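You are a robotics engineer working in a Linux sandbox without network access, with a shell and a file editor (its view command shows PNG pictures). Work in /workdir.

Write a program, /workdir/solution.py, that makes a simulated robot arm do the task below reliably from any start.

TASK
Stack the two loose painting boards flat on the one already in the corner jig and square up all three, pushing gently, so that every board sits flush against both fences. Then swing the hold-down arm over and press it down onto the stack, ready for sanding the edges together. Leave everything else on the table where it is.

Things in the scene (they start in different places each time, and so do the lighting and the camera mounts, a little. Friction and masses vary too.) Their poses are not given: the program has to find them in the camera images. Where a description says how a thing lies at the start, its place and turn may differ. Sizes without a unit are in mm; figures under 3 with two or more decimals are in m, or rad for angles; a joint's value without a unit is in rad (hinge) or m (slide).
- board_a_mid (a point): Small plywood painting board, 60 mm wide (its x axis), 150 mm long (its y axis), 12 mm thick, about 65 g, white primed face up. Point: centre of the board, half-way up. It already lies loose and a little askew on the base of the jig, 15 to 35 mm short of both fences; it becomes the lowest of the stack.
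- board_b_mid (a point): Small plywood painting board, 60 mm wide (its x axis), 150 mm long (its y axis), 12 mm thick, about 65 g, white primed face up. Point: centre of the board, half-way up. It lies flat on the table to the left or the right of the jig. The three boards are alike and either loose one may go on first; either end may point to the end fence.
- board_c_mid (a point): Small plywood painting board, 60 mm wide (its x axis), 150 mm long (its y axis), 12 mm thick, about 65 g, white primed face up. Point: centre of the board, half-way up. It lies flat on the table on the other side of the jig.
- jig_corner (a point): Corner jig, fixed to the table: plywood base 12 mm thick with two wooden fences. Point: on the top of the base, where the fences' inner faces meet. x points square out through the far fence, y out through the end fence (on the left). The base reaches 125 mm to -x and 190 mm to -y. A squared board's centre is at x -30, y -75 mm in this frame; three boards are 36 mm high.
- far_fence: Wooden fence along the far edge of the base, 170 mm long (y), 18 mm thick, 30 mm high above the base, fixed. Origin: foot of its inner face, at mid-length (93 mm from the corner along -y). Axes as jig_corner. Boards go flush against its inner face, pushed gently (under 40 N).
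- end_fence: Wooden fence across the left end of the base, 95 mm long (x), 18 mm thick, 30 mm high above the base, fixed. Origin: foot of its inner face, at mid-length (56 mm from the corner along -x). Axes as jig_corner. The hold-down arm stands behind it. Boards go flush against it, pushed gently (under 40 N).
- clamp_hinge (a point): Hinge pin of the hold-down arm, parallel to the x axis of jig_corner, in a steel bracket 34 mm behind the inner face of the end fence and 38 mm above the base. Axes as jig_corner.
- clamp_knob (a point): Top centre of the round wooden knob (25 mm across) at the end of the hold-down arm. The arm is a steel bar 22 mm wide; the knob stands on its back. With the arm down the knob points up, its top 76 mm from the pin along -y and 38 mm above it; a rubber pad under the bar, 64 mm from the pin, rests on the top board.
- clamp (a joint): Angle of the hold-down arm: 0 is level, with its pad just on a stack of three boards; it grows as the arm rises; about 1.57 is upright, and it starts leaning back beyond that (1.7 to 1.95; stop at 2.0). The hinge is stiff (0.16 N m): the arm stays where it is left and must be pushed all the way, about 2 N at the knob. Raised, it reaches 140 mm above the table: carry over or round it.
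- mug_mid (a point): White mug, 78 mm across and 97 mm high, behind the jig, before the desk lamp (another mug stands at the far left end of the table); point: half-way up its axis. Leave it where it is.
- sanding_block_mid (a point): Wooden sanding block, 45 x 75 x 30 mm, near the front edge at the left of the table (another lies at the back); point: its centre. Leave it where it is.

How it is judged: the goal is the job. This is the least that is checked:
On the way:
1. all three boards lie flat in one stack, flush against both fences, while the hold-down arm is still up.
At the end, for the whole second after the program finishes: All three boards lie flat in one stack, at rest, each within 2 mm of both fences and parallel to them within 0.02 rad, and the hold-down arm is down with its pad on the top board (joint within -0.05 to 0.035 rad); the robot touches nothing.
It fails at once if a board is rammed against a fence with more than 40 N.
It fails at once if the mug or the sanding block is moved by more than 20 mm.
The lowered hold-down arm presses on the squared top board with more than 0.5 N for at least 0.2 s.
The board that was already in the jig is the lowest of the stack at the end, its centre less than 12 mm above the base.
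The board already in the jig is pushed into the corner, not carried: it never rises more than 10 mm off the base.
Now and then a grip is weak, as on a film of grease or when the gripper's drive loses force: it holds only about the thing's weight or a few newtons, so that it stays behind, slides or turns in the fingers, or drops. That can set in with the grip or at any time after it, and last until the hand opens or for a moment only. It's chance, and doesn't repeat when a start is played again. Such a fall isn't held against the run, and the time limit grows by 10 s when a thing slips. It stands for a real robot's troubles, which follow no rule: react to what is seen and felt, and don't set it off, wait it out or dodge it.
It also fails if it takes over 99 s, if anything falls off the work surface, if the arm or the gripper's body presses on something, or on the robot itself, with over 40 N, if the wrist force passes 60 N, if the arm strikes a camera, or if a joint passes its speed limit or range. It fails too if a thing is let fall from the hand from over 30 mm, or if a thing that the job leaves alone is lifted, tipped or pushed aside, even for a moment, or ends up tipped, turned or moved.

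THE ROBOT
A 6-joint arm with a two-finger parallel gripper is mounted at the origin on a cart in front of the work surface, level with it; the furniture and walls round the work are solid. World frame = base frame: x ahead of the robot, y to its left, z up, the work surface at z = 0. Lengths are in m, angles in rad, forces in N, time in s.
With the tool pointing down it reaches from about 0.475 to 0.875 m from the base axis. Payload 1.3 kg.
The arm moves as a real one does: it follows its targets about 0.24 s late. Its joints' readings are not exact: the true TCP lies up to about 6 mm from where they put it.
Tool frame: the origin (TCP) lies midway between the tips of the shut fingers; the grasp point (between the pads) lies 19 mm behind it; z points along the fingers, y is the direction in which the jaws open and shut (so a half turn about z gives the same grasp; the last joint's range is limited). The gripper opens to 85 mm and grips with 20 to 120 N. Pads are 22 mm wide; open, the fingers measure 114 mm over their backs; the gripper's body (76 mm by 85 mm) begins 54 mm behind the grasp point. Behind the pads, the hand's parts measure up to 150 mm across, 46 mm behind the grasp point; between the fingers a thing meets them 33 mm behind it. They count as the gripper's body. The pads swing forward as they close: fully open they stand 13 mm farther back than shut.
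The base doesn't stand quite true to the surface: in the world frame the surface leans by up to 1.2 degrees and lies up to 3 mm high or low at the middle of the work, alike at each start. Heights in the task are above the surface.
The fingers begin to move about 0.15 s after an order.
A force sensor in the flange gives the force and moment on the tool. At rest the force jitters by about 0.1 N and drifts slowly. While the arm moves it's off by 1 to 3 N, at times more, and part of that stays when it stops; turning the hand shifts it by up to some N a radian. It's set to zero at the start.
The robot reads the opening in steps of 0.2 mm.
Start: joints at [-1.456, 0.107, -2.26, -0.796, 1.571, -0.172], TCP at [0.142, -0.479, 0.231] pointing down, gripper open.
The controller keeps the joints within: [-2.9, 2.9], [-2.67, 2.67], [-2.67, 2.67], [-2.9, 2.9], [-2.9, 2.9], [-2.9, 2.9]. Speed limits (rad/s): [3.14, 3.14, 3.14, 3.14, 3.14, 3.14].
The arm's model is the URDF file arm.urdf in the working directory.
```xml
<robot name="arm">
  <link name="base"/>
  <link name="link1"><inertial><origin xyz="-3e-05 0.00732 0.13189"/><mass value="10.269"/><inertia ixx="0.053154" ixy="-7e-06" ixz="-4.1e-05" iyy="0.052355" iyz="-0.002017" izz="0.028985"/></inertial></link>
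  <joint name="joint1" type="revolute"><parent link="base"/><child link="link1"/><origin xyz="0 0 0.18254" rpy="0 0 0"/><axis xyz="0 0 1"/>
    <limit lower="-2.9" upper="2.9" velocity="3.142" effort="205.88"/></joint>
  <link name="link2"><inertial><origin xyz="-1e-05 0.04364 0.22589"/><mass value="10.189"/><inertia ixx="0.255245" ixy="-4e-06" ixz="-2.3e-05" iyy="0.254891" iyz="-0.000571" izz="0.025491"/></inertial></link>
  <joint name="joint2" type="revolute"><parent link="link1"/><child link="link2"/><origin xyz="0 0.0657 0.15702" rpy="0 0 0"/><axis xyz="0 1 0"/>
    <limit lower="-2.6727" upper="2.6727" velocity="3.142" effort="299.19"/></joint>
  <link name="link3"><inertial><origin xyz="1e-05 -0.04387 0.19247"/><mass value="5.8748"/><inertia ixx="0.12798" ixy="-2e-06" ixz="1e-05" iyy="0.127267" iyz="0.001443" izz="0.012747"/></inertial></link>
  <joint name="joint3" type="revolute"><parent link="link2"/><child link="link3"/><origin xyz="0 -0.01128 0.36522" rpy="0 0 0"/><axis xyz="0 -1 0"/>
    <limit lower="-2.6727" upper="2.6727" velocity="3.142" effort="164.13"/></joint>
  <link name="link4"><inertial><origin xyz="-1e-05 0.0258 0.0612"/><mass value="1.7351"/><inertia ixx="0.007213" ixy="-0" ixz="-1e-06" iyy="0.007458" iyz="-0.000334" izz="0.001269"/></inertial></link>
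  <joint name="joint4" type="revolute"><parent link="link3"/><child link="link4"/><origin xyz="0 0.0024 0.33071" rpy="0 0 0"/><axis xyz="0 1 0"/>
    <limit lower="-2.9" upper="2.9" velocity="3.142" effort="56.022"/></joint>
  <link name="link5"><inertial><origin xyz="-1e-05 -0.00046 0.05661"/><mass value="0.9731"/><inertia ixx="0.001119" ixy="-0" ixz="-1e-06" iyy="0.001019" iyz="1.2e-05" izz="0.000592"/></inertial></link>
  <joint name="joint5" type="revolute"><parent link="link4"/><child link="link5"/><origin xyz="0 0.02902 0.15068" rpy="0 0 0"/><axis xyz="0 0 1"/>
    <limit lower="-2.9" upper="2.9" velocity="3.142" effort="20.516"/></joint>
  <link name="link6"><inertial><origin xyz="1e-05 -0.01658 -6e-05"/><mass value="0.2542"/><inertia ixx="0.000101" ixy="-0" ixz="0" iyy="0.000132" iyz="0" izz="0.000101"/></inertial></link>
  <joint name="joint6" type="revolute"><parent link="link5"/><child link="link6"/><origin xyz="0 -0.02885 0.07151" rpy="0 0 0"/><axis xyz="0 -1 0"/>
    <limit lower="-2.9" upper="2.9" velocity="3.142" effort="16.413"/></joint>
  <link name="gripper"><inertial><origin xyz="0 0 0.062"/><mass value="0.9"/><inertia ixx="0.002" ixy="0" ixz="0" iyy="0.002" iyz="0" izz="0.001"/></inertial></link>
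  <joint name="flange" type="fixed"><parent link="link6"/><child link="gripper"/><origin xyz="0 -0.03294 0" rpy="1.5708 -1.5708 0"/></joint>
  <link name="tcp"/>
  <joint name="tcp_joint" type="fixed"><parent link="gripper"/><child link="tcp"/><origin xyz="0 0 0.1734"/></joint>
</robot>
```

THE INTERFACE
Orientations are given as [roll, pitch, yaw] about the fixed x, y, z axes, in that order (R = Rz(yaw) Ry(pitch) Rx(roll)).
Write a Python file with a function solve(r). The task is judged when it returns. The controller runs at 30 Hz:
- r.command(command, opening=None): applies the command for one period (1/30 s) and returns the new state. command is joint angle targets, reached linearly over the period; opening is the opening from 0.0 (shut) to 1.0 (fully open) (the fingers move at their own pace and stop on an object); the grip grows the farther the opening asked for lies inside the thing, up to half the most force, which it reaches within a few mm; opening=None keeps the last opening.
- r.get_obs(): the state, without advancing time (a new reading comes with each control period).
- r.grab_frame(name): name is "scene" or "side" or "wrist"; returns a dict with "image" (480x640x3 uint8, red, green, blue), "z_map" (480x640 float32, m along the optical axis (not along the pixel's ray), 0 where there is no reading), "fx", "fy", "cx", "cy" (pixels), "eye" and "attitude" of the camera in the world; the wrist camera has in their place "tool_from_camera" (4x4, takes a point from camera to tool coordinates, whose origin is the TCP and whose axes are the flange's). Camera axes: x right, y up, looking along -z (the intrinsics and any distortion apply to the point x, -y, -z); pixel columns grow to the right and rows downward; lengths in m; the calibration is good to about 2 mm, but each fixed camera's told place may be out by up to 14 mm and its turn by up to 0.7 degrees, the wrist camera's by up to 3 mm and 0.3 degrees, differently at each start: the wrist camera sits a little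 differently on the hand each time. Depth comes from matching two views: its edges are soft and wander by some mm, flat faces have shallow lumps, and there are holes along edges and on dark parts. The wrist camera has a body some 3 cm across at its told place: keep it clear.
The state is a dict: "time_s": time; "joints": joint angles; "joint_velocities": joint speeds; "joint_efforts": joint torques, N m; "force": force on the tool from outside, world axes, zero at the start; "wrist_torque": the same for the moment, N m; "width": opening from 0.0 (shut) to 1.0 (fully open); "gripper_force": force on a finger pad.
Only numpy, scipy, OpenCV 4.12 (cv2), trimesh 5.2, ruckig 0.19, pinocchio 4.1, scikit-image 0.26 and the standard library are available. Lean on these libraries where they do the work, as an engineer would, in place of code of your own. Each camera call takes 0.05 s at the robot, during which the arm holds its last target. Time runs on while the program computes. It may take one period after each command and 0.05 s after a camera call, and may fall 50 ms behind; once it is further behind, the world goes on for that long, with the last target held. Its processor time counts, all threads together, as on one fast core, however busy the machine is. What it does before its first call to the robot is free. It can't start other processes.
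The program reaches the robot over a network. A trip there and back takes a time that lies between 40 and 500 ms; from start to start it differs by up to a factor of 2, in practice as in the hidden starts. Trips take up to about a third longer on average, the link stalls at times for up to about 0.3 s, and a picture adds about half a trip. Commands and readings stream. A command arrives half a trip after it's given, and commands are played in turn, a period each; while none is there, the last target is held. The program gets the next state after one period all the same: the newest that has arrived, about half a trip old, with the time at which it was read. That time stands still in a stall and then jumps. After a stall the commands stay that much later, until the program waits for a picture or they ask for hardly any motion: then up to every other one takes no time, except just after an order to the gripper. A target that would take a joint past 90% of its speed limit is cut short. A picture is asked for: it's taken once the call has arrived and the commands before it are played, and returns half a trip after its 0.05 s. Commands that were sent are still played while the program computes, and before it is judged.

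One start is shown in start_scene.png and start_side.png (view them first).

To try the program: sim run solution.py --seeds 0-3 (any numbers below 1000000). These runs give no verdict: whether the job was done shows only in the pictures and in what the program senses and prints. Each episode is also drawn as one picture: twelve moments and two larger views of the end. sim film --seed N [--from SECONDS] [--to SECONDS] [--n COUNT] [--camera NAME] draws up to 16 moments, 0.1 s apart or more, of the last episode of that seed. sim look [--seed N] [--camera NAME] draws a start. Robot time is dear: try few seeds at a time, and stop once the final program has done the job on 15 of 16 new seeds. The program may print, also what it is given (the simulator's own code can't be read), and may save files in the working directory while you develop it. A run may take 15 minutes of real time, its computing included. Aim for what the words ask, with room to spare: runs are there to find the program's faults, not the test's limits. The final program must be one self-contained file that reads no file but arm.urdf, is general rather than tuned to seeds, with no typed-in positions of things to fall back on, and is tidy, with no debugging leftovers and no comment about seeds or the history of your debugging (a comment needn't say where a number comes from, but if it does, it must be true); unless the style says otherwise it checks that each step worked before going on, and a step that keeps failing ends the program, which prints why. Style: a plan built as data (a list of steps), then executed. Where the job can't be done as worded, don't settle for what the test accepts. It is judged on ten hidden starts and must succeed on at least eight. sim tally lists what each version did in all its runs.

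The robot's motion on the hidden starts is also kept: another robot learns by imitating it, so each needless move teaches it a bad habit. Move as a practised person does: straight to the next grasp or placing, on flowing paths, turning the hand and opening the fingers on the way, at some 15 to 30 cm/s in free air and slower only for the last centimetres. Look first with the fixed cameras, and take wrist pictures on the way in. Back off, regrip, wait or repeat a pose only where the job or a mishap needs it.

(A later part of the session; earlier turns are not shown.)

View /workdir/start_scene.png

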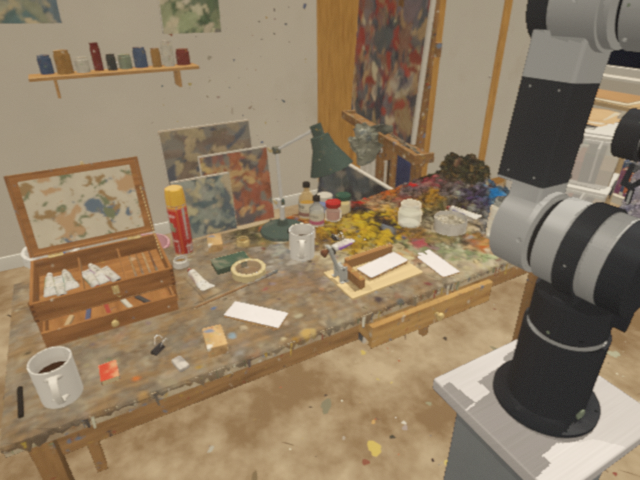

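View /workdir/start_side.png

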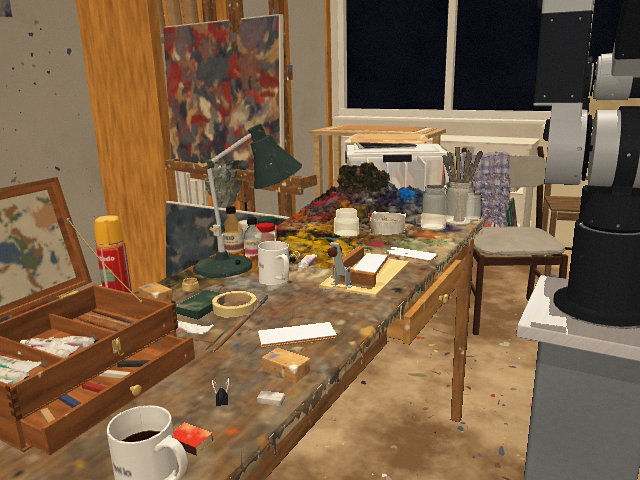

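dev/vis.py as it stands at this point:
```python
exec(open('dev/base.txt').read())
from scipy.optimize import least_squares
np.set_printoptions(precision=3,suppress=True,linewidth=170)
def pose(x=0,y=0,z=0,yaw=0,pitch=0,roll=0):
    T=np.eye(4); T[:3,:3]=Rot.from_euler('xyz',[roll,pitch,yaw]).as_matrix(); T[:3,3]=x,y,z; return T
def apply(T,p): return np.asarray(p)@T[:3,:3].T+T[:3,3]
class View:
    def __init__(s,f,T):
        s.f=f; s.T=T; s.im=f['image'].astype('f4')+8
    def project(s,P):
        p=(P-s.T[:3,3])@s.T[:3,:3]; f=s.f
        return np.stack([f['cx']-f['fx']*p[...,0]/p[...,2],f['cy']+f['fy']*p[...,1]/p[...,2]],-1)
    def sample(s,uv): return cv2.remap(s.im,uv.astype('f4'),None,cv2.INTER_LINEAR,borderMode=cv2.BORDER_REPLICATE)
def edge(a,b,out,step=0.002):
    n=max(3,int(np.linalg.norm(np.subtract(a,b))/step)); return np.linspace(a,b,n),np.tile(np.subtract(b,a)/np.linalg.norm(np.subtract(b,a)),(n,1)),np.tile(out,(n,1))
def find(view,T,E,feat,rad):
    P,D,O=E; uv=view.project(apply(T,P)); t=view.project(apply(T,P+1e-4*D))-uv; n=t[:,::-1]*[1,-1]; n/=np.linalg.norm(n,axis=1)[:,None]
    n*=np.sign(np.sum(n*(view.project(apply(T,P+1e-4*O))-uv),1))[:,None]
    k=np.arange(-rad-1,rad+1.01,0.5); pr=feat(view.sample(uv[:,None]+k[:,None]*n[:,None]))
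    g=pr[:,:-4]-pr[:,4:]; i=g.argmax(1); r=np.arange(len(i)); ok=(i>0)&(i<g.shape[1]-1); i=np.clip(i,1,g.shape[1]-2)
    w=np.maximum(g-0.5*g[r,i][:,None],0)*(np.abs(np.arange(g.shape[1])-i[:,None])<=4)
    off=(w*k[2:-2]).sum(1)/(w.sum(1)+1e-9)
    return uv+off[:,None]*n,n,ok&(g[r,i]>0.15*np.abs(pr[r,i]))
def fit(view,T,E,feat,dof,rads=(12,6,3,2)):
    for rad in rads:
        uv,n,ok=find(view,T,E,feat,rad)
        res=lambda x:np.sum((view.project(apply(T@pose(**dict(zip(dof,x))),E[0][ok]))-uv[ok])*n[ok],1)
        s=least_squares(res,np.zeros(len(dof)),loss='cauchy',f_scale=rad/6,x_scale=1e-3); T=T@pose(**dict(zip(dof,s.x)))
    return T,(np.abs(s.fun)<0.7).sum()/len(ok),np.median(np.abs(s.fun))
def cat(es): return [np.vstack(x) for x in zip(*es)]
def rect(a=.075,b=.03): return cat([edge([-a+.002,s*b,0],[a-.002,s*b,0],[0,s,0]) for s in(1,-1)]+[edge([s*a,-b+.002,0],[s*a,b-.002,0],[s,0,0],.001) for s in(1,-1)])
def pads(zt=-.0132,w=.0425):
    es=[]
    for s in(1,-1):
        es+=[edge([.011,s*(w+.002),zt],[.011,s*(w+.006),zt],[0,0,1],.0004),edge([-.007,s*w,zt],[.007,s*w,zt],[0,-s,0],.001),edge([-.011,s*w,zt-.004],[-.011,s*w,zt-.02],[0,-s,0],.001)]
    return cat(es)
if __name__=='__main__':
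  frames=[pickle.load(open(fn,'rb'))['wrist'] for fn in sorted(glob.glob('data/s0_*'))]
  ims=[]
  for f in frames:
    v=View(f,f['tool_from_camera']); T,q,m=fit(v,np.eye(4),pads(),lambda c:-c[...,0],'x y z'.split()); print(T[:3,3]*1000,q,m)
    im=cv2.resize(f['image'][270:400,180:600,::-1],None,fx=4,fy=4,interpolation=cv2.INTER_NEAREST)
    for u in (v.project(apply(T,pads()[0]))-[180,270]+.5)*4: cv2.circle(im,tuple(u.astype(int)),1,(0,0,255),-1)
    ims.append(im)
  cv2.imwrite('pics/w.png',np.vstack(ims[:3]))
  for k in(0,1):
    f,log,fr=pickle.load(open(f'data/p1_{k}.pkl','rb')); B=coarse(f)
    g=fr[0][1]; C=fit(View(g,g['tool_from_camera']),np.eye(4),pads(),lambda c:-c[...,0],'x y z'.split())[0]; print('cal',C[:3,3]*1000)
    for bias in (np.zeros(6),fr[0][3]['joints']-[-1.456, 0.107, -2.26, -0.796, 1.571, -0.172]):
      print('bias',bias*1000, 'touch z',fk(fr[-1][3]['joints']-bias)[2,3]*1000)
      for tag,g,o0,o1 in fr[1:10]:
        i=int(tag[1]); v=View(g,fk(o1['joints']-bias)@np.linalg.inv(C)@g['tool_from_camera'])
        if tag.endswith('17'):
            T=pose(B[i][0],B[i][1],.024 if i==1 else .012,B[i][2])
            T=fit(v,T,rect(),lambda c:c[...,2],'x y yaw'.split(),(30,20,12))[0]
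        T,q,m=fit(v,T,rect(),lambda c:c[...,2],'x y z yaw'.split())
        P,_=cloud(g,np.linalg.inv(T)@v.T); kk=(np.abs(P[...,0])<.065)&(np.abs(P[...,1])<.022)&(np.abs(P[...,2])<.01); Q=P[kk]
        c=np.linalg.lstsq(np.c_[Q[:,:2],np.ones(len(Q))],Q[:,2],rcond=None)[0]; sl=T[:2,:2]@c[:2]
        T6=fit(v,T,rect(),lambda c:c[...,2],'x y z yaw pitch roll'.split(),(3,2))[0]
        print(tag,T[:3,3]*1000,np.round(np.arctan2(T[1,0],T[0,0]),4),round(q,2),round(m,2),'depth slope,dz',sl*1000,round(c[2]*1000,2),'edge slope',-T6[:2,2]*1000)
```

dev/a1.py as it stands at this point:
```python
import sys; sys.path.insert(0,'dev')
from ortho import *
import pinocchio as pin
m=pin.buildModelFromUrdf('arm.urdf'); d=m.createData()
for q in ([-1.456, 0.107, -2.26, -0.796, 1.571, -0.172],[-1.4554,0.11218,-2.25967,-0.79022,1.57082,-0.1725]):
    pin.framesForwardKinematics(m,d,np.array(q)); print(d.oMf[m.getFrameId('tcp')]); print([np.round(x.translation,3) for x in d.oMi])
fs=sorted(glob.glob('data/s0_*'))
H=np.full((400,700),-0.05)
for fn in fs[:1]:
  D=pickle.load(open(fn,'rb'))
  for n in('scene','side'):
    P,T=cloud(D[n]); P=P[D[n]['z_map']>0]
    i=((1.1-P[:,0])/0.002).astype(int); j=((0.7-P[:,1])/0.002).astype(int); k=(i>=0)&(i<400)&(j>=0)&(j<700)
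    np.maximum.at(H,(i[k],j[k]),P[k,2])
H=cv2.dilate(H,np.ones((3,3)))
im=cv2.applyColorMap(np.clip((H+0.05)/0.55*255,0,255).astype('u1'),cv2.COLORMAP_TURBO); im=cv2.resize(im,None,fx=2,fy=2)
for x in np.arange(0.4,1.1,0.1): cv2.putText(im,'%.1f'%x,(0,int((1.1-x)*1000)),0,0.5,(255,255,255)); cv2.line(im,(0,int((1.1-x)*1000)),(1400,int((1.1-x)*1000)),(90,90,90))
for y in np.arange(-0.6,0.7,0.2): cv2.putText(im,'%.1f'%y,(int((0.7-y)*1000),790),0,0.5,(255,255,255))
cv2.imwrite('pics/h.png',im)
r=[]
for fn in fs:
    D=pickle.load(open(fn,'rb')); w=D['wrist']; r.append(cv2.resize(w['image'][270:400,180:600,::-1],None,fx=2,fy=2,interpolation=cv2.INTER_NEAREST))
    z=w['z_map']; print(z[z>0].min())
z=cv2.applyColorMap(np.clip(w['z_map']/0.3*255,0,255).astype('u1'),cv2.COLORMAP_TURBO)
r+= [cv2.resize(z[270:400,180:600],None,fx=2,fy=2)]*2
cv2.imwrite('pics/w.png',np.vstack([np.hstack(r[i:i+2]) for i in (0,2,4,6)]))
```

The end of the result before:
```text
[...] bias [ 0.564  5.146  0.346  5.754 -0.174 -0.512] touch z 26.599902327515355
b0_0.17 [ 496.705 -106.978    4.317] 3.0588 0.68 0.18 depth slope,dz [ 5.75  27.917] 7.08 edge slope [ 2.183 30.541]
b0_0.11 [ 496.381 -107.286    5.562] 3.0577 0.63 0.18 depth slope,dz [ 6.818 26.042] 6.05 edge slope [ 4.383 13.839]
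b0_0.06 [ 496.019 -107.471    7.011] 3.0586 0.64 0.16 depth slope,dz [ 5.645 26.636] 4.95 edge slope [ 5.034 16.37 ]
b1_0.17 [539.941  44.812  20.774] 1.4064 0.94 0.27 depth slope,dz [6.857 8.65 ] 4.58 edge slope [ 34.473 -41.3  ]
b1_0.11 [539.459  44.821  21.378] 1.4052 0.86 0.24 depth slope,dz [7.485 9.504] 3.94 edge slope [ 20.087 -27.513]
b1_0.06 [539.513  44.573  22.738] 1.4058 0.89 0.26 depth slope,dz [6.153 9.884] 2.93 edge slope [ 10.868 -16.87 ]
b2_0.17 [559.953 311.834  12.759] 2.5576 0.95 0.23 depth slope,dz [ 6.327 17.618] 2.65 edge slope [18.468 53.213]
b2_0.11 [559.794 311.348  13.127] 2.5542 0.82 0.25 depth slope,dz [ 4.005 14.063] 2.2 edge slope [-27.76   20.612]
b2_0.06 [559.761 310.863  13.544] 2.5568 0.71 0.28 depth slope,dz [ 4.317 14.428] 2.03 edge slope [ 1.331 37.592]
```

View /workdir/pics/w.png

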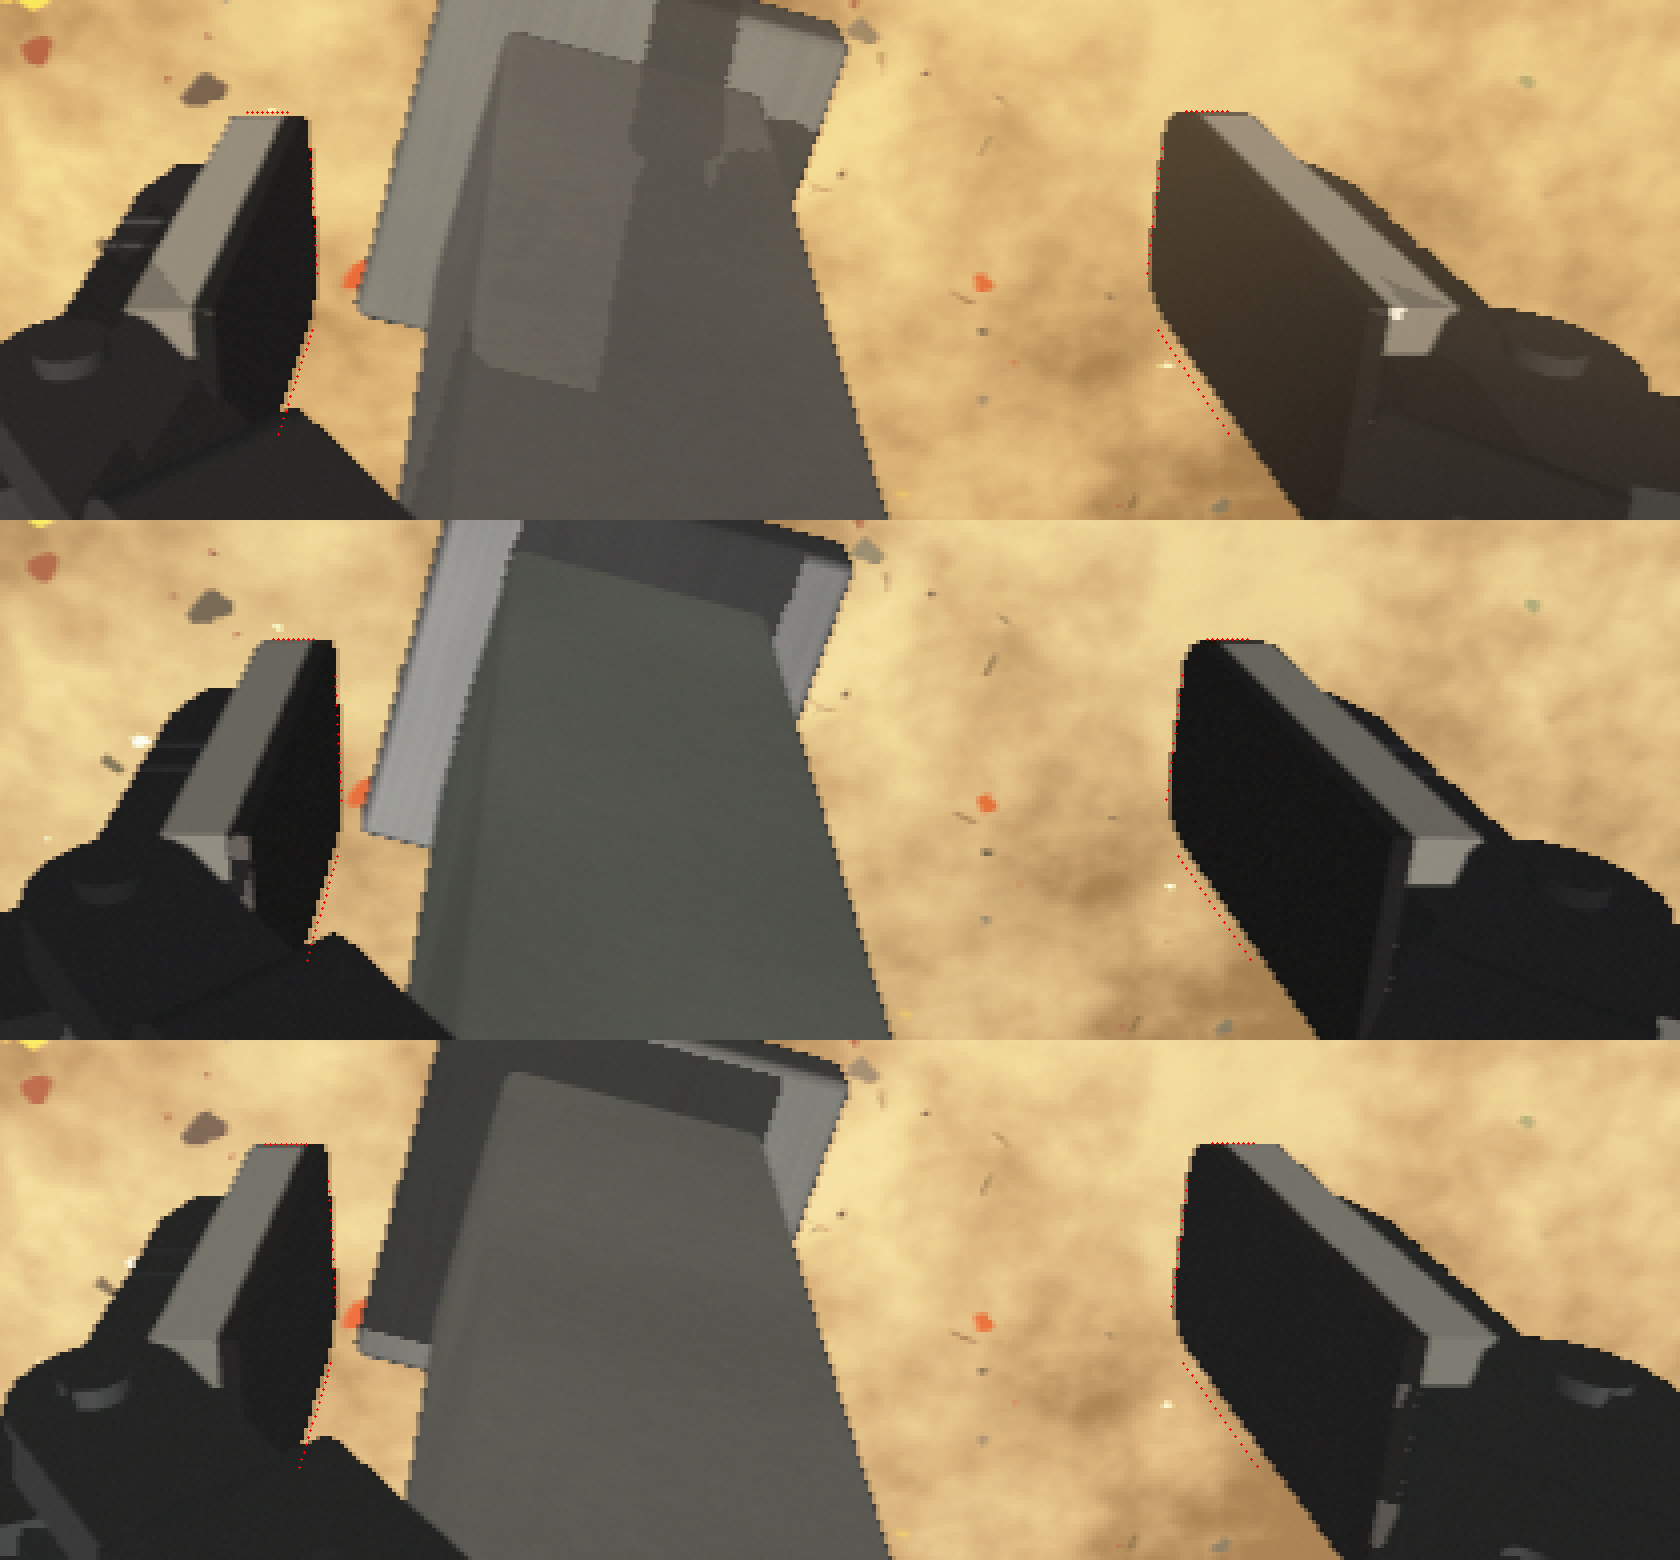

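```bash
cd /workdir; cat > dev/a3.py <<'E'
exec(open('dev/vis.py').read().split("if __name__")[0])
def pads(zt=-.0132,w=.0425):
    es=[]
    for s in(1,-1):
        es+=[edge([.011,s*(w+.002),zt],[.011,s*(w+.006),zt],[0,0,1],.0004),edge([-.007,s*w,zt],[.007,s*w,zt],[0,-s,0],.0007)]
    return cat(es)
for fn in sorted(glob.glob('data/s0_*')):
    g=pickle.load(open(fn,'rb'))['wrist']; v=View(g,g['tool_from_camera']); C,q,m=fit(v,np.eye(4),pads(),lambda c:-c[...,0],'x y z yaw'.split())
    P,_=cloud(g,np.linalg.inv(C)@v.T); P=P[g['z_map']>0]
    k=(np.abs(P[:,0])<.007)&(P[:,2]<-.02)&(P[:,2]>-.04)
    k2=(np.abs(P[:,1])<.02)&(P[:,2]<-.075)&(P[:,2]>-.1)&(P[:,0]>.02)
    print(C[:3,3]*1000,C[1,0]*1000,q,m,[np.median(P[k&(np.abs(P[:,1]-s*.0425)<.004),1]).round(5)*1000 for s in(1,-1)])
for k in(0,1):
    f,log,fr=pickle.load(open(f'data/p1_{k}.pkl','rb')); B=coarse(f)
    g=fr[0][1]; C=fit(View(g,g['tool_from_camera']),np.eye(4),pads(),lambda c:-c[...,0],'x y z yaw'.split())[0]; print('cal',C[:3,3]*1000)
    for bias in (np.zeros(6),fr[0][3]['joints']-[-1.456, 0.107, -2.26, -0.796, 1.571, -0.172]):
      print('bias',bias*1000, 'touch z',fk(fr[-1][3]['joints']-bias)[2,3]*1000)
      for tag,g,o0,o1 in fr[1:10]:
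        i=int(tag[1]); v=View(g,fk(o1['joints']-bias)@np.linalg.inv(C)@g['tool_from_camera'])
        if tag.endswith('17'):
            T=pose(B[i][0],B[i][1],.024 if i==1 else .012,B[i][2])
            T=fit(v,T,rect(),lambda c:c[...,2],'x y yaw'.split(),(30,20,12))[0]
        for _ in range(2):
            P,_=cloud(g,np.linalg.inv(T)@v.T); kk=(np.abs(P[...,0])<.065)&(np.abs(P[...,1])<.022)&(np.abs(P[...,2])<.01); Q=P[kk]
            c=np.linalg.lstsq(np.c_[Q[:,:2],np.ones(len(Q))],Q[:,2],rcond=None)[0]
            T=T@pose(z=c[2],pitch=-c[0],roll=c[1])
            T,q,m=fit(v,T,rect(.0744,.0295),lambda c:c[...,2],'x y yaw'.split())
        uv,n,ok=find(v,T,rect(.0744,.0295),lambda c:c[...,2],3); E=rect(.0744,.0295); r=np.sum((uv-v.project(apply(T,E[0])))*n,1)*(v.T[2,3]-T[2,3])/351*1000
        print(tag,T[:3,3]*1000,np.round(np.arctan2(T[1,0],T[0,0]),4),round(q,2),round(m,2),-T[:2,2]*1000,np.array([np.median(r[(E[2]@d>.5)]) for d in([1,0,0],[-1,0,0],[0,1,0],[0,-1,0])]))
E
python dev/a3.py; for s in $(seq 10 33); do sim look --seed $s --camera side >/dev/null; done; python - <<'E'
import cv2,numpy as np
ims=[cv2.imread(f'/workdir/pics/look_{s}.png')[225:405,190:490] for s in range(10,34)]
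cv2.imwrite('/workdir/pics/many.png',cv2.resize(np.vstack([np.hstack(ims[i:i+4]) for i in range(0,24,4)]),None,fx=1.5,fy=1.5))
E
```

View /workdir/pics/many.png

```text
[-2.402 -1.581 -1.227] -4.314827078020551 1.0 0.1581590032565321 [np.float64(42.47), np.float64(-42.59)]
[-3.33   0.811 -0.672] 0.2543488260892776 0.9827586206896551 0.12666644234666152 [np.float64(42.69), np.float64(-42.72)]
[-0.992  0.528 -2.   ] 1.2370126825770078 1.0 0.16717322543583676 [np.float64(42.54), np.float64(-42.55)]
[-2.699  1.332 -1.483] -3.7714414244717056 1.0 0.12961733037820555 [np.float64(42.84), np.float64(-42.58)]
[-0.712  0.456  1.636] -3.9066753897250845 0.9655172413793104 0.17239030819486892 [np.float64(42.64), np.float64(-42.55)]
[0.971 1.172 0.341] 0.47863947626609343 0.9827586206896551 0.15153413064832055 [np.float64(43.08), np.float64(-42.84)]
cal [-2.7    1.332 -1.481]
bias [0. 0. 0. 0. 0. 0.] touch z 23.080526227629683
b0_0.17 [ 496.085 -197.758    5.404] 0.1368 0.8 0.15 [-1.58  16.867] [-0.054 -0.01   0.07   0.023]
b0_0.11 [ 495.981 -198.228    5.639] 0.1374 0.73 0.14 [-2.677 17.341] [-0.005 -0.015 -0.007 -0.054]
b0_0.06 [ 496.217 -198.744    6.152] 0.1362 0.63 0.14 [-2.075 17.104] [-0.027 -0.137 -0.056 -0.1  ]
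b1_0.17 [521.661 114.69   21.381] 1.5558 1.0 0.11 [-5.287 10.447] [-0.029 -0.018 -0.063 -0.066]
b1_0.11 [521.748 114.344  21.577] 1.5554 1.0 0.11 [-6.189 10.527] [-0.006 -0.007 -0.091 -0.113]
b1_0.06 [522.179 114.171  21.932] 1.5556 0.97 0.11 [-7.18  10.415] [-0.007  0.001 -0.057 -0.072]
b2_0.17 [566.684 391.819  11.078] 1.8318 0.99 0.15 [-4.814  8.497] [0.034 0.092 0.101 0.1  ]
b2_0.11 [566.981 391.816  11.049] 1.8314 1.0 0.13 [-7.583  6.39 ] [0.004 0.007 0.005 0.011]
b2_0.06 [567.334 391.79   11.265] 1.8315 1.0 0.11 [-8.415  6.167] [-0.011  0.01  -0.016 -0.015]
bias [ 0.554  5.169  0.398  5.779 -0.186 -0.478] touch z 26.954866599341127
b0_0.17 [ 499.087 -200.154    9.405] 0.1358 0.8 0.15 [ 7.164 10.942] [-0.054 -0.01   0.07   0.023]
b0_0.11 [ 498.702 -200.439    9.667] 0.1364 0.73 0.14 [ 6.07  11.419] [-0.005 -0.015 -0.007 -0.054]
b0_0.06 [ 498.728 -200.76    10.176] 0.1352 0.63 0.14 [ 6.755 11.304] [-0.027 -0.137 -0.056 -0.1  ]
b1_0.17 [525.324 114.399  25.276] 1.5549 1.0 0.11 [ 5.274 10.438] [-0.029 -0.018 -0.063 -0.066]
b1_0.11 [525.076 114.05   25.496] 1.5544 1.0 0.11 [ 4.372 10.528] [-0.006 -0.008 -0.091 -0.112]
b1_0.06 [525.222 113.931  25.886] 1.5547 0.97 0.11 [ 3.382 10.623] [-0.007  0.001 -0.057 -0.072]
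b2_0.17 [570.252 393.125  15.811] 1.8309 0.99 0.15 [ 4.692 13.095] [0.034 0.092 0.101 0.1  ]
b2_0.11 [570.252 392.971  15.797] 1.8305 1.0 0.13 [ 1.922 10.99 ] [0.004 0.007 0.005 0.011]
b2_0.06 [570.331 392.859  16.022] 1.8306 1.0 0.11 [ 1.021 10.907] [-0.01   0.01  -0.016 -0.015]
cal [-0.712  0.456  1.637]
bias [0. 0. 0. 0. 0. 0.] touch z 22.66016792839387
b0_0.17 [ 486.391 -104.442    7.646] 3.0558 0.51 0.22 [-4.519 32.238] [ 1.622 -0.052 -0.16  -0.134]
b0_0.11 [ 486.076 -104.839    7.807] 3.0562 0.48 0.24 [-3.242 29.506] [ 1.502  0.312 -0.162 -0.102]
b0_0.06 [ 483.863 -104.955    8.198] 3.0572 0.49 0.31 [-4.255 30.22 ] [ 0.191 -0.094 -0.181 -0.101]
b1_0.17 [536.112  45.933  21.553] 1.4035 0.92 0.25 [-3.69   9.953] [-0.106 -0.184 -0.175 -0.223]
b1_0.11 [535.938  45.746  21.499] 1.4033 0.87 0.27 [-3.054 10.736] [-0.068 -0.531 -0.177 -0.222]
b1_0.06 [536.232  45.596  21.824] 1.4033 0.88 0.31 [-4.548 10.95 ] [-0.089 -0.358 -0.168 -0.186]
b2_0.17 [556.896 310.356  11.004] 2.5536 1.0 0.14 [-3.206 13.051] [-0.028  0.001 -0.067 -0.056]
b2_0.11 [557.059 310.042  10.915] 2.5532 1.0 0.17 [-5.604  9.59 ] [-0.089 -0.024 -0.105 -0.089]
b2_0.06 [557.434 309.818  11.179] 2.5541 0.98 0.2 [-5.231 10.237] [-0.117 -0.098 -0.116 -0.106]
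bias [ 0.564  5.146  0.346  5.754 -0.174 -0.512] touch z 26.599902327515355
b0_0.17 [ 498.612 -106.886   11.512] 3.0548 0.66 0.19 [ 6.659 28.131] [ 0.023  0.    -0.148 -0.157]
b0_0.11 [ 498.325 -107.182   11.716] 3.0554 0.62 0.23 [ 7.145 25.321] [-0.018  0.    -0.162 -0.153]
b0_0.06 [ 498.364 -107.404   12.065] 3.0558 0.63 0.28 [ 6.282 26.254] [ 0.001 -0.375 -0.174 -0.133]
b1_0.17 [539.73   45.222  25.438] 1.4025 0.92 0.25 [6.807 8.747] [-0.106 -0.183 -0.174 -0.223]
b1_0.11 [539.223  45.071  25.4  ] 1.4023 0.87 0.27 [7.443 9.535] [-0.067 -0.531 -0.177 -0.222]
b1_0.06 [539.24   45.005  25.752] 1.4024 0.88 0.31 [5.971 9.949] [-0.089 -0.358 -0.168 -0.186]
b2_0.17 [560.431 311.6    15.489] 2.5526 1.0 0.14 [ 6.384 17.494] [-0.028  0.001 -0.067 -0.056]
b2_0.11 [560.294 311.142  15.412] 2.5522 1.0 0.17 [ 3.978 14.035] [-0.089 -0.024 -0.102 -0.089]
b2_0.06 [560.437 310.763  15.658] 2.5531 0.99 0.19 [ 4.414 14.554] [-0.118 -0.098 -0.113 -0.107]
[ WARN:0@0.259] global loadsave.cpp:275 findDecoder imread_('/workdir/pics/look_27.png'): can't open/read file: check file path/integrity
Traceback (most recent call last):
  File "<stdin>", line 2, in <module>
TypeError: 'NoneType' object is not subscriptable
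```

```text
The path /workdir/pics/many.png does not exist. Please provide a valid path.
```

```bash
cd /workdir; ls pics; sim look --seed 27 --camera side; python - <<'E'
import cv2,numpy as np,os
ims=[cv2.imread(f'/workdir/pics/look_{s}.png')[225:405,190:490] for s in range(10,34) if os.path.exists(f'/workdir/pics/look_{s}.png')]
ims+=[ims[0]*0]*(-len(ims)%4)
cv2.imwrite('/workdir/pics/many.png',cv2.resize(np.vstack([np.hstack(ims[i:i+4]) for i in range(0,len(ims),4)]),None,fx=1.5,fy=1.5))
E
```

View /workdir/pics/many.png

```text
film_7_0.png
film_8_4.png
h.png
look_1.png
look_10.png
look_11.png
look_12.png
look_13.png
look_14.png
look_15.png
look_16.png
look_17.png
look_18.png
look_19.png
look_2.png
look_20.png
look_21.png
look_22.png
look_23.png
look_24.png
look_25.png
look_26.png
look_3.png
look_4.png
look_5.png
look_6.png
look_7.png
look_8.png
look_9.png
o.png
o2.png
p0.png
p1.png
w.png
z.png
picture: /workdir/pics/look_27.png
```

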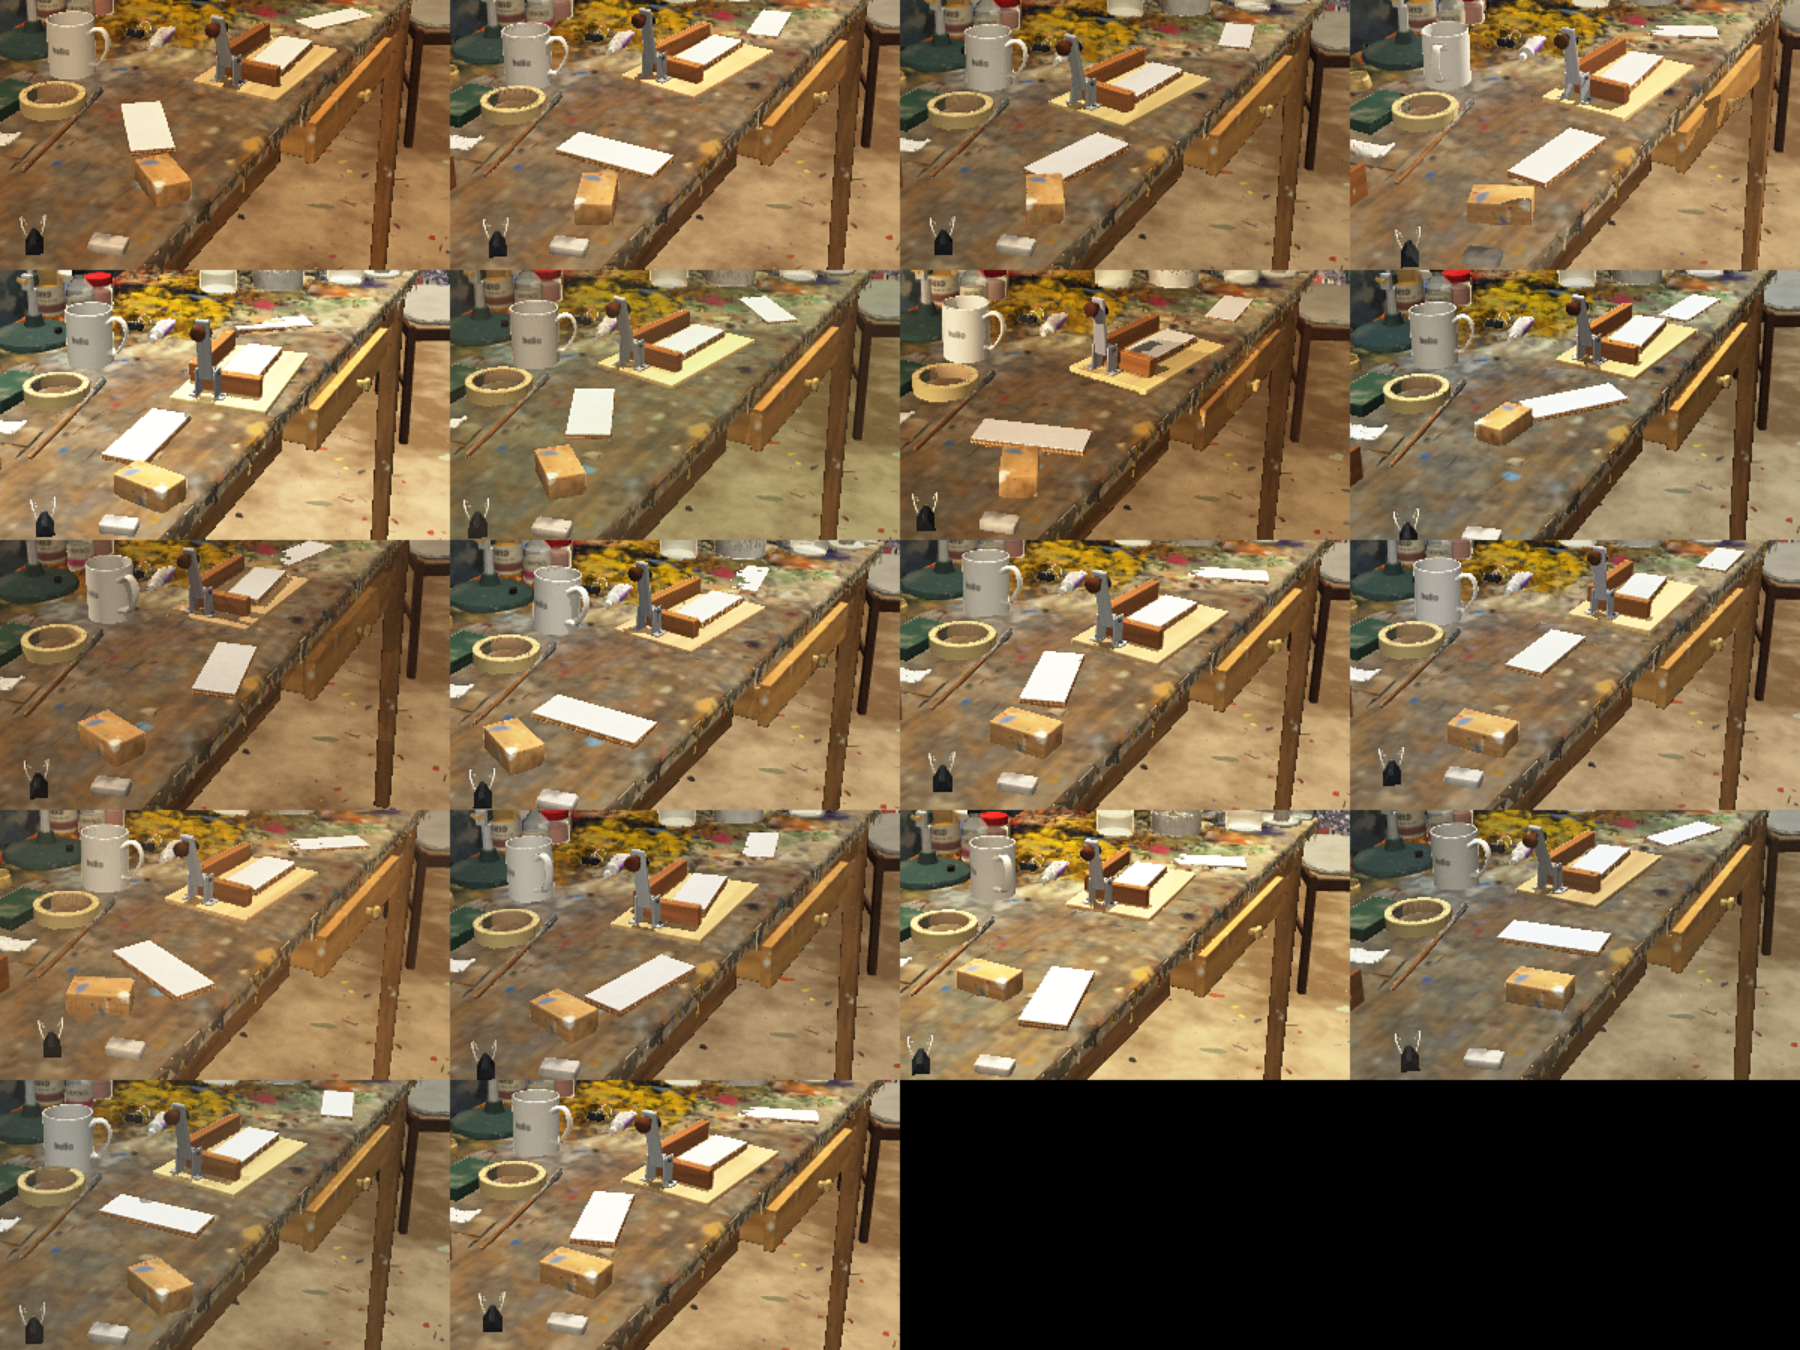

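```bash
cd /workdir; cat > dev/a4.py <<'E'
exec(open('dev/a3.py').read().split("for fn in")[0])
Ps=[]
for fn in sorted(glob.glob('data/s0_*')):
    g=pickle.load(open(fn,'rb'))['wrist']; v=View(g,g['tool_from_camera']); C,q,m=fit(v,np.eye(4),pads(),lambda c:-c[...,0],'x y z'.split())
    P,_=cloud(g,np.linalg.inv(C)@v.T); z=g['z_map']; ok=cv2.erode(((z<0.2)).astype('u1'),np.ones((7,7)))>0; Ps.append(P[(z>0)&ok])
P=np.vstack(Ps)*1000
for z in range(-14,-90,-4):
    k=(np.abs(P[:,2]-z)<2)&(np.abs(P[:,1])>38)
    if k.sum()>20: print(-13-z,'xmax',np.percentile(P[k,0],[90,98]),'ymax',np.percentile(np.abs(P[k,1]),99).round(1))
f,log,fr=pickle.load(open('data/p1_0.pkl','rb'))
print([round(o['width'],3) for q,p,o in log if 0.002<o['width']<0.99])
cv2.imwrite('pics/w.png',cv2.resize(fr[-2][1]['image'][240:,100:620,::-1].astype('f4')**.5*16,None,fx=3,fy=3))
E
python dev/a4.py
```

View /workdir/pics/w.png

```text
1 xmax [10.037 11.101] ymax 97.1
5 xmax [11.766 12.506] ymax 80.2
9 xmax [12.385 12.993] ymax 71.6
13 xmax [12.455 12.949] ymax 70.8
17 xmax [12.565 13.082] ymax 70.0
21 xmax [12.654 13.277] ymax 67.2
25 xmax [12.609 13.177] ymax 69.7
29 xmax [12.639 13.185] ymax 77.7
33 xmax [12.802 13.277] ymax 74.4
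37 xmax [12.605 13.203] ymax 73.2
41 xmax [13.98 14.73] ymax 78.2
45 xmax [14.749 15.38 ] ymax 73.0
49 xmax [14.062 14.744] ymax 72.3
53 xmax [13.609 14.555] ymax 71.2
57 xmax [13.92  14.914] ymax 72.1
61 xmax [14.401 17.479] ymax 72.7
65 xmax [17.368 18.829] ymax 72.4
69 xmax [14.132 15.971] ymax 73.2
73 xmax [14.115 14.568] ymax 72.3
[0.984, 0.923, 0.883, 0.818, 0.776, 0.706, 0.662, 0.605, 0.561, 0.47, 0.409, 0.36, 0.285, 0.221, 0.19, 0.099, 0.04, 0.008]
[ WARN:0@2.038] global loadsave.cpp:1063 imwrite_ Unsupported depth image for selected encoder is fallbacked to CV_8U.
```

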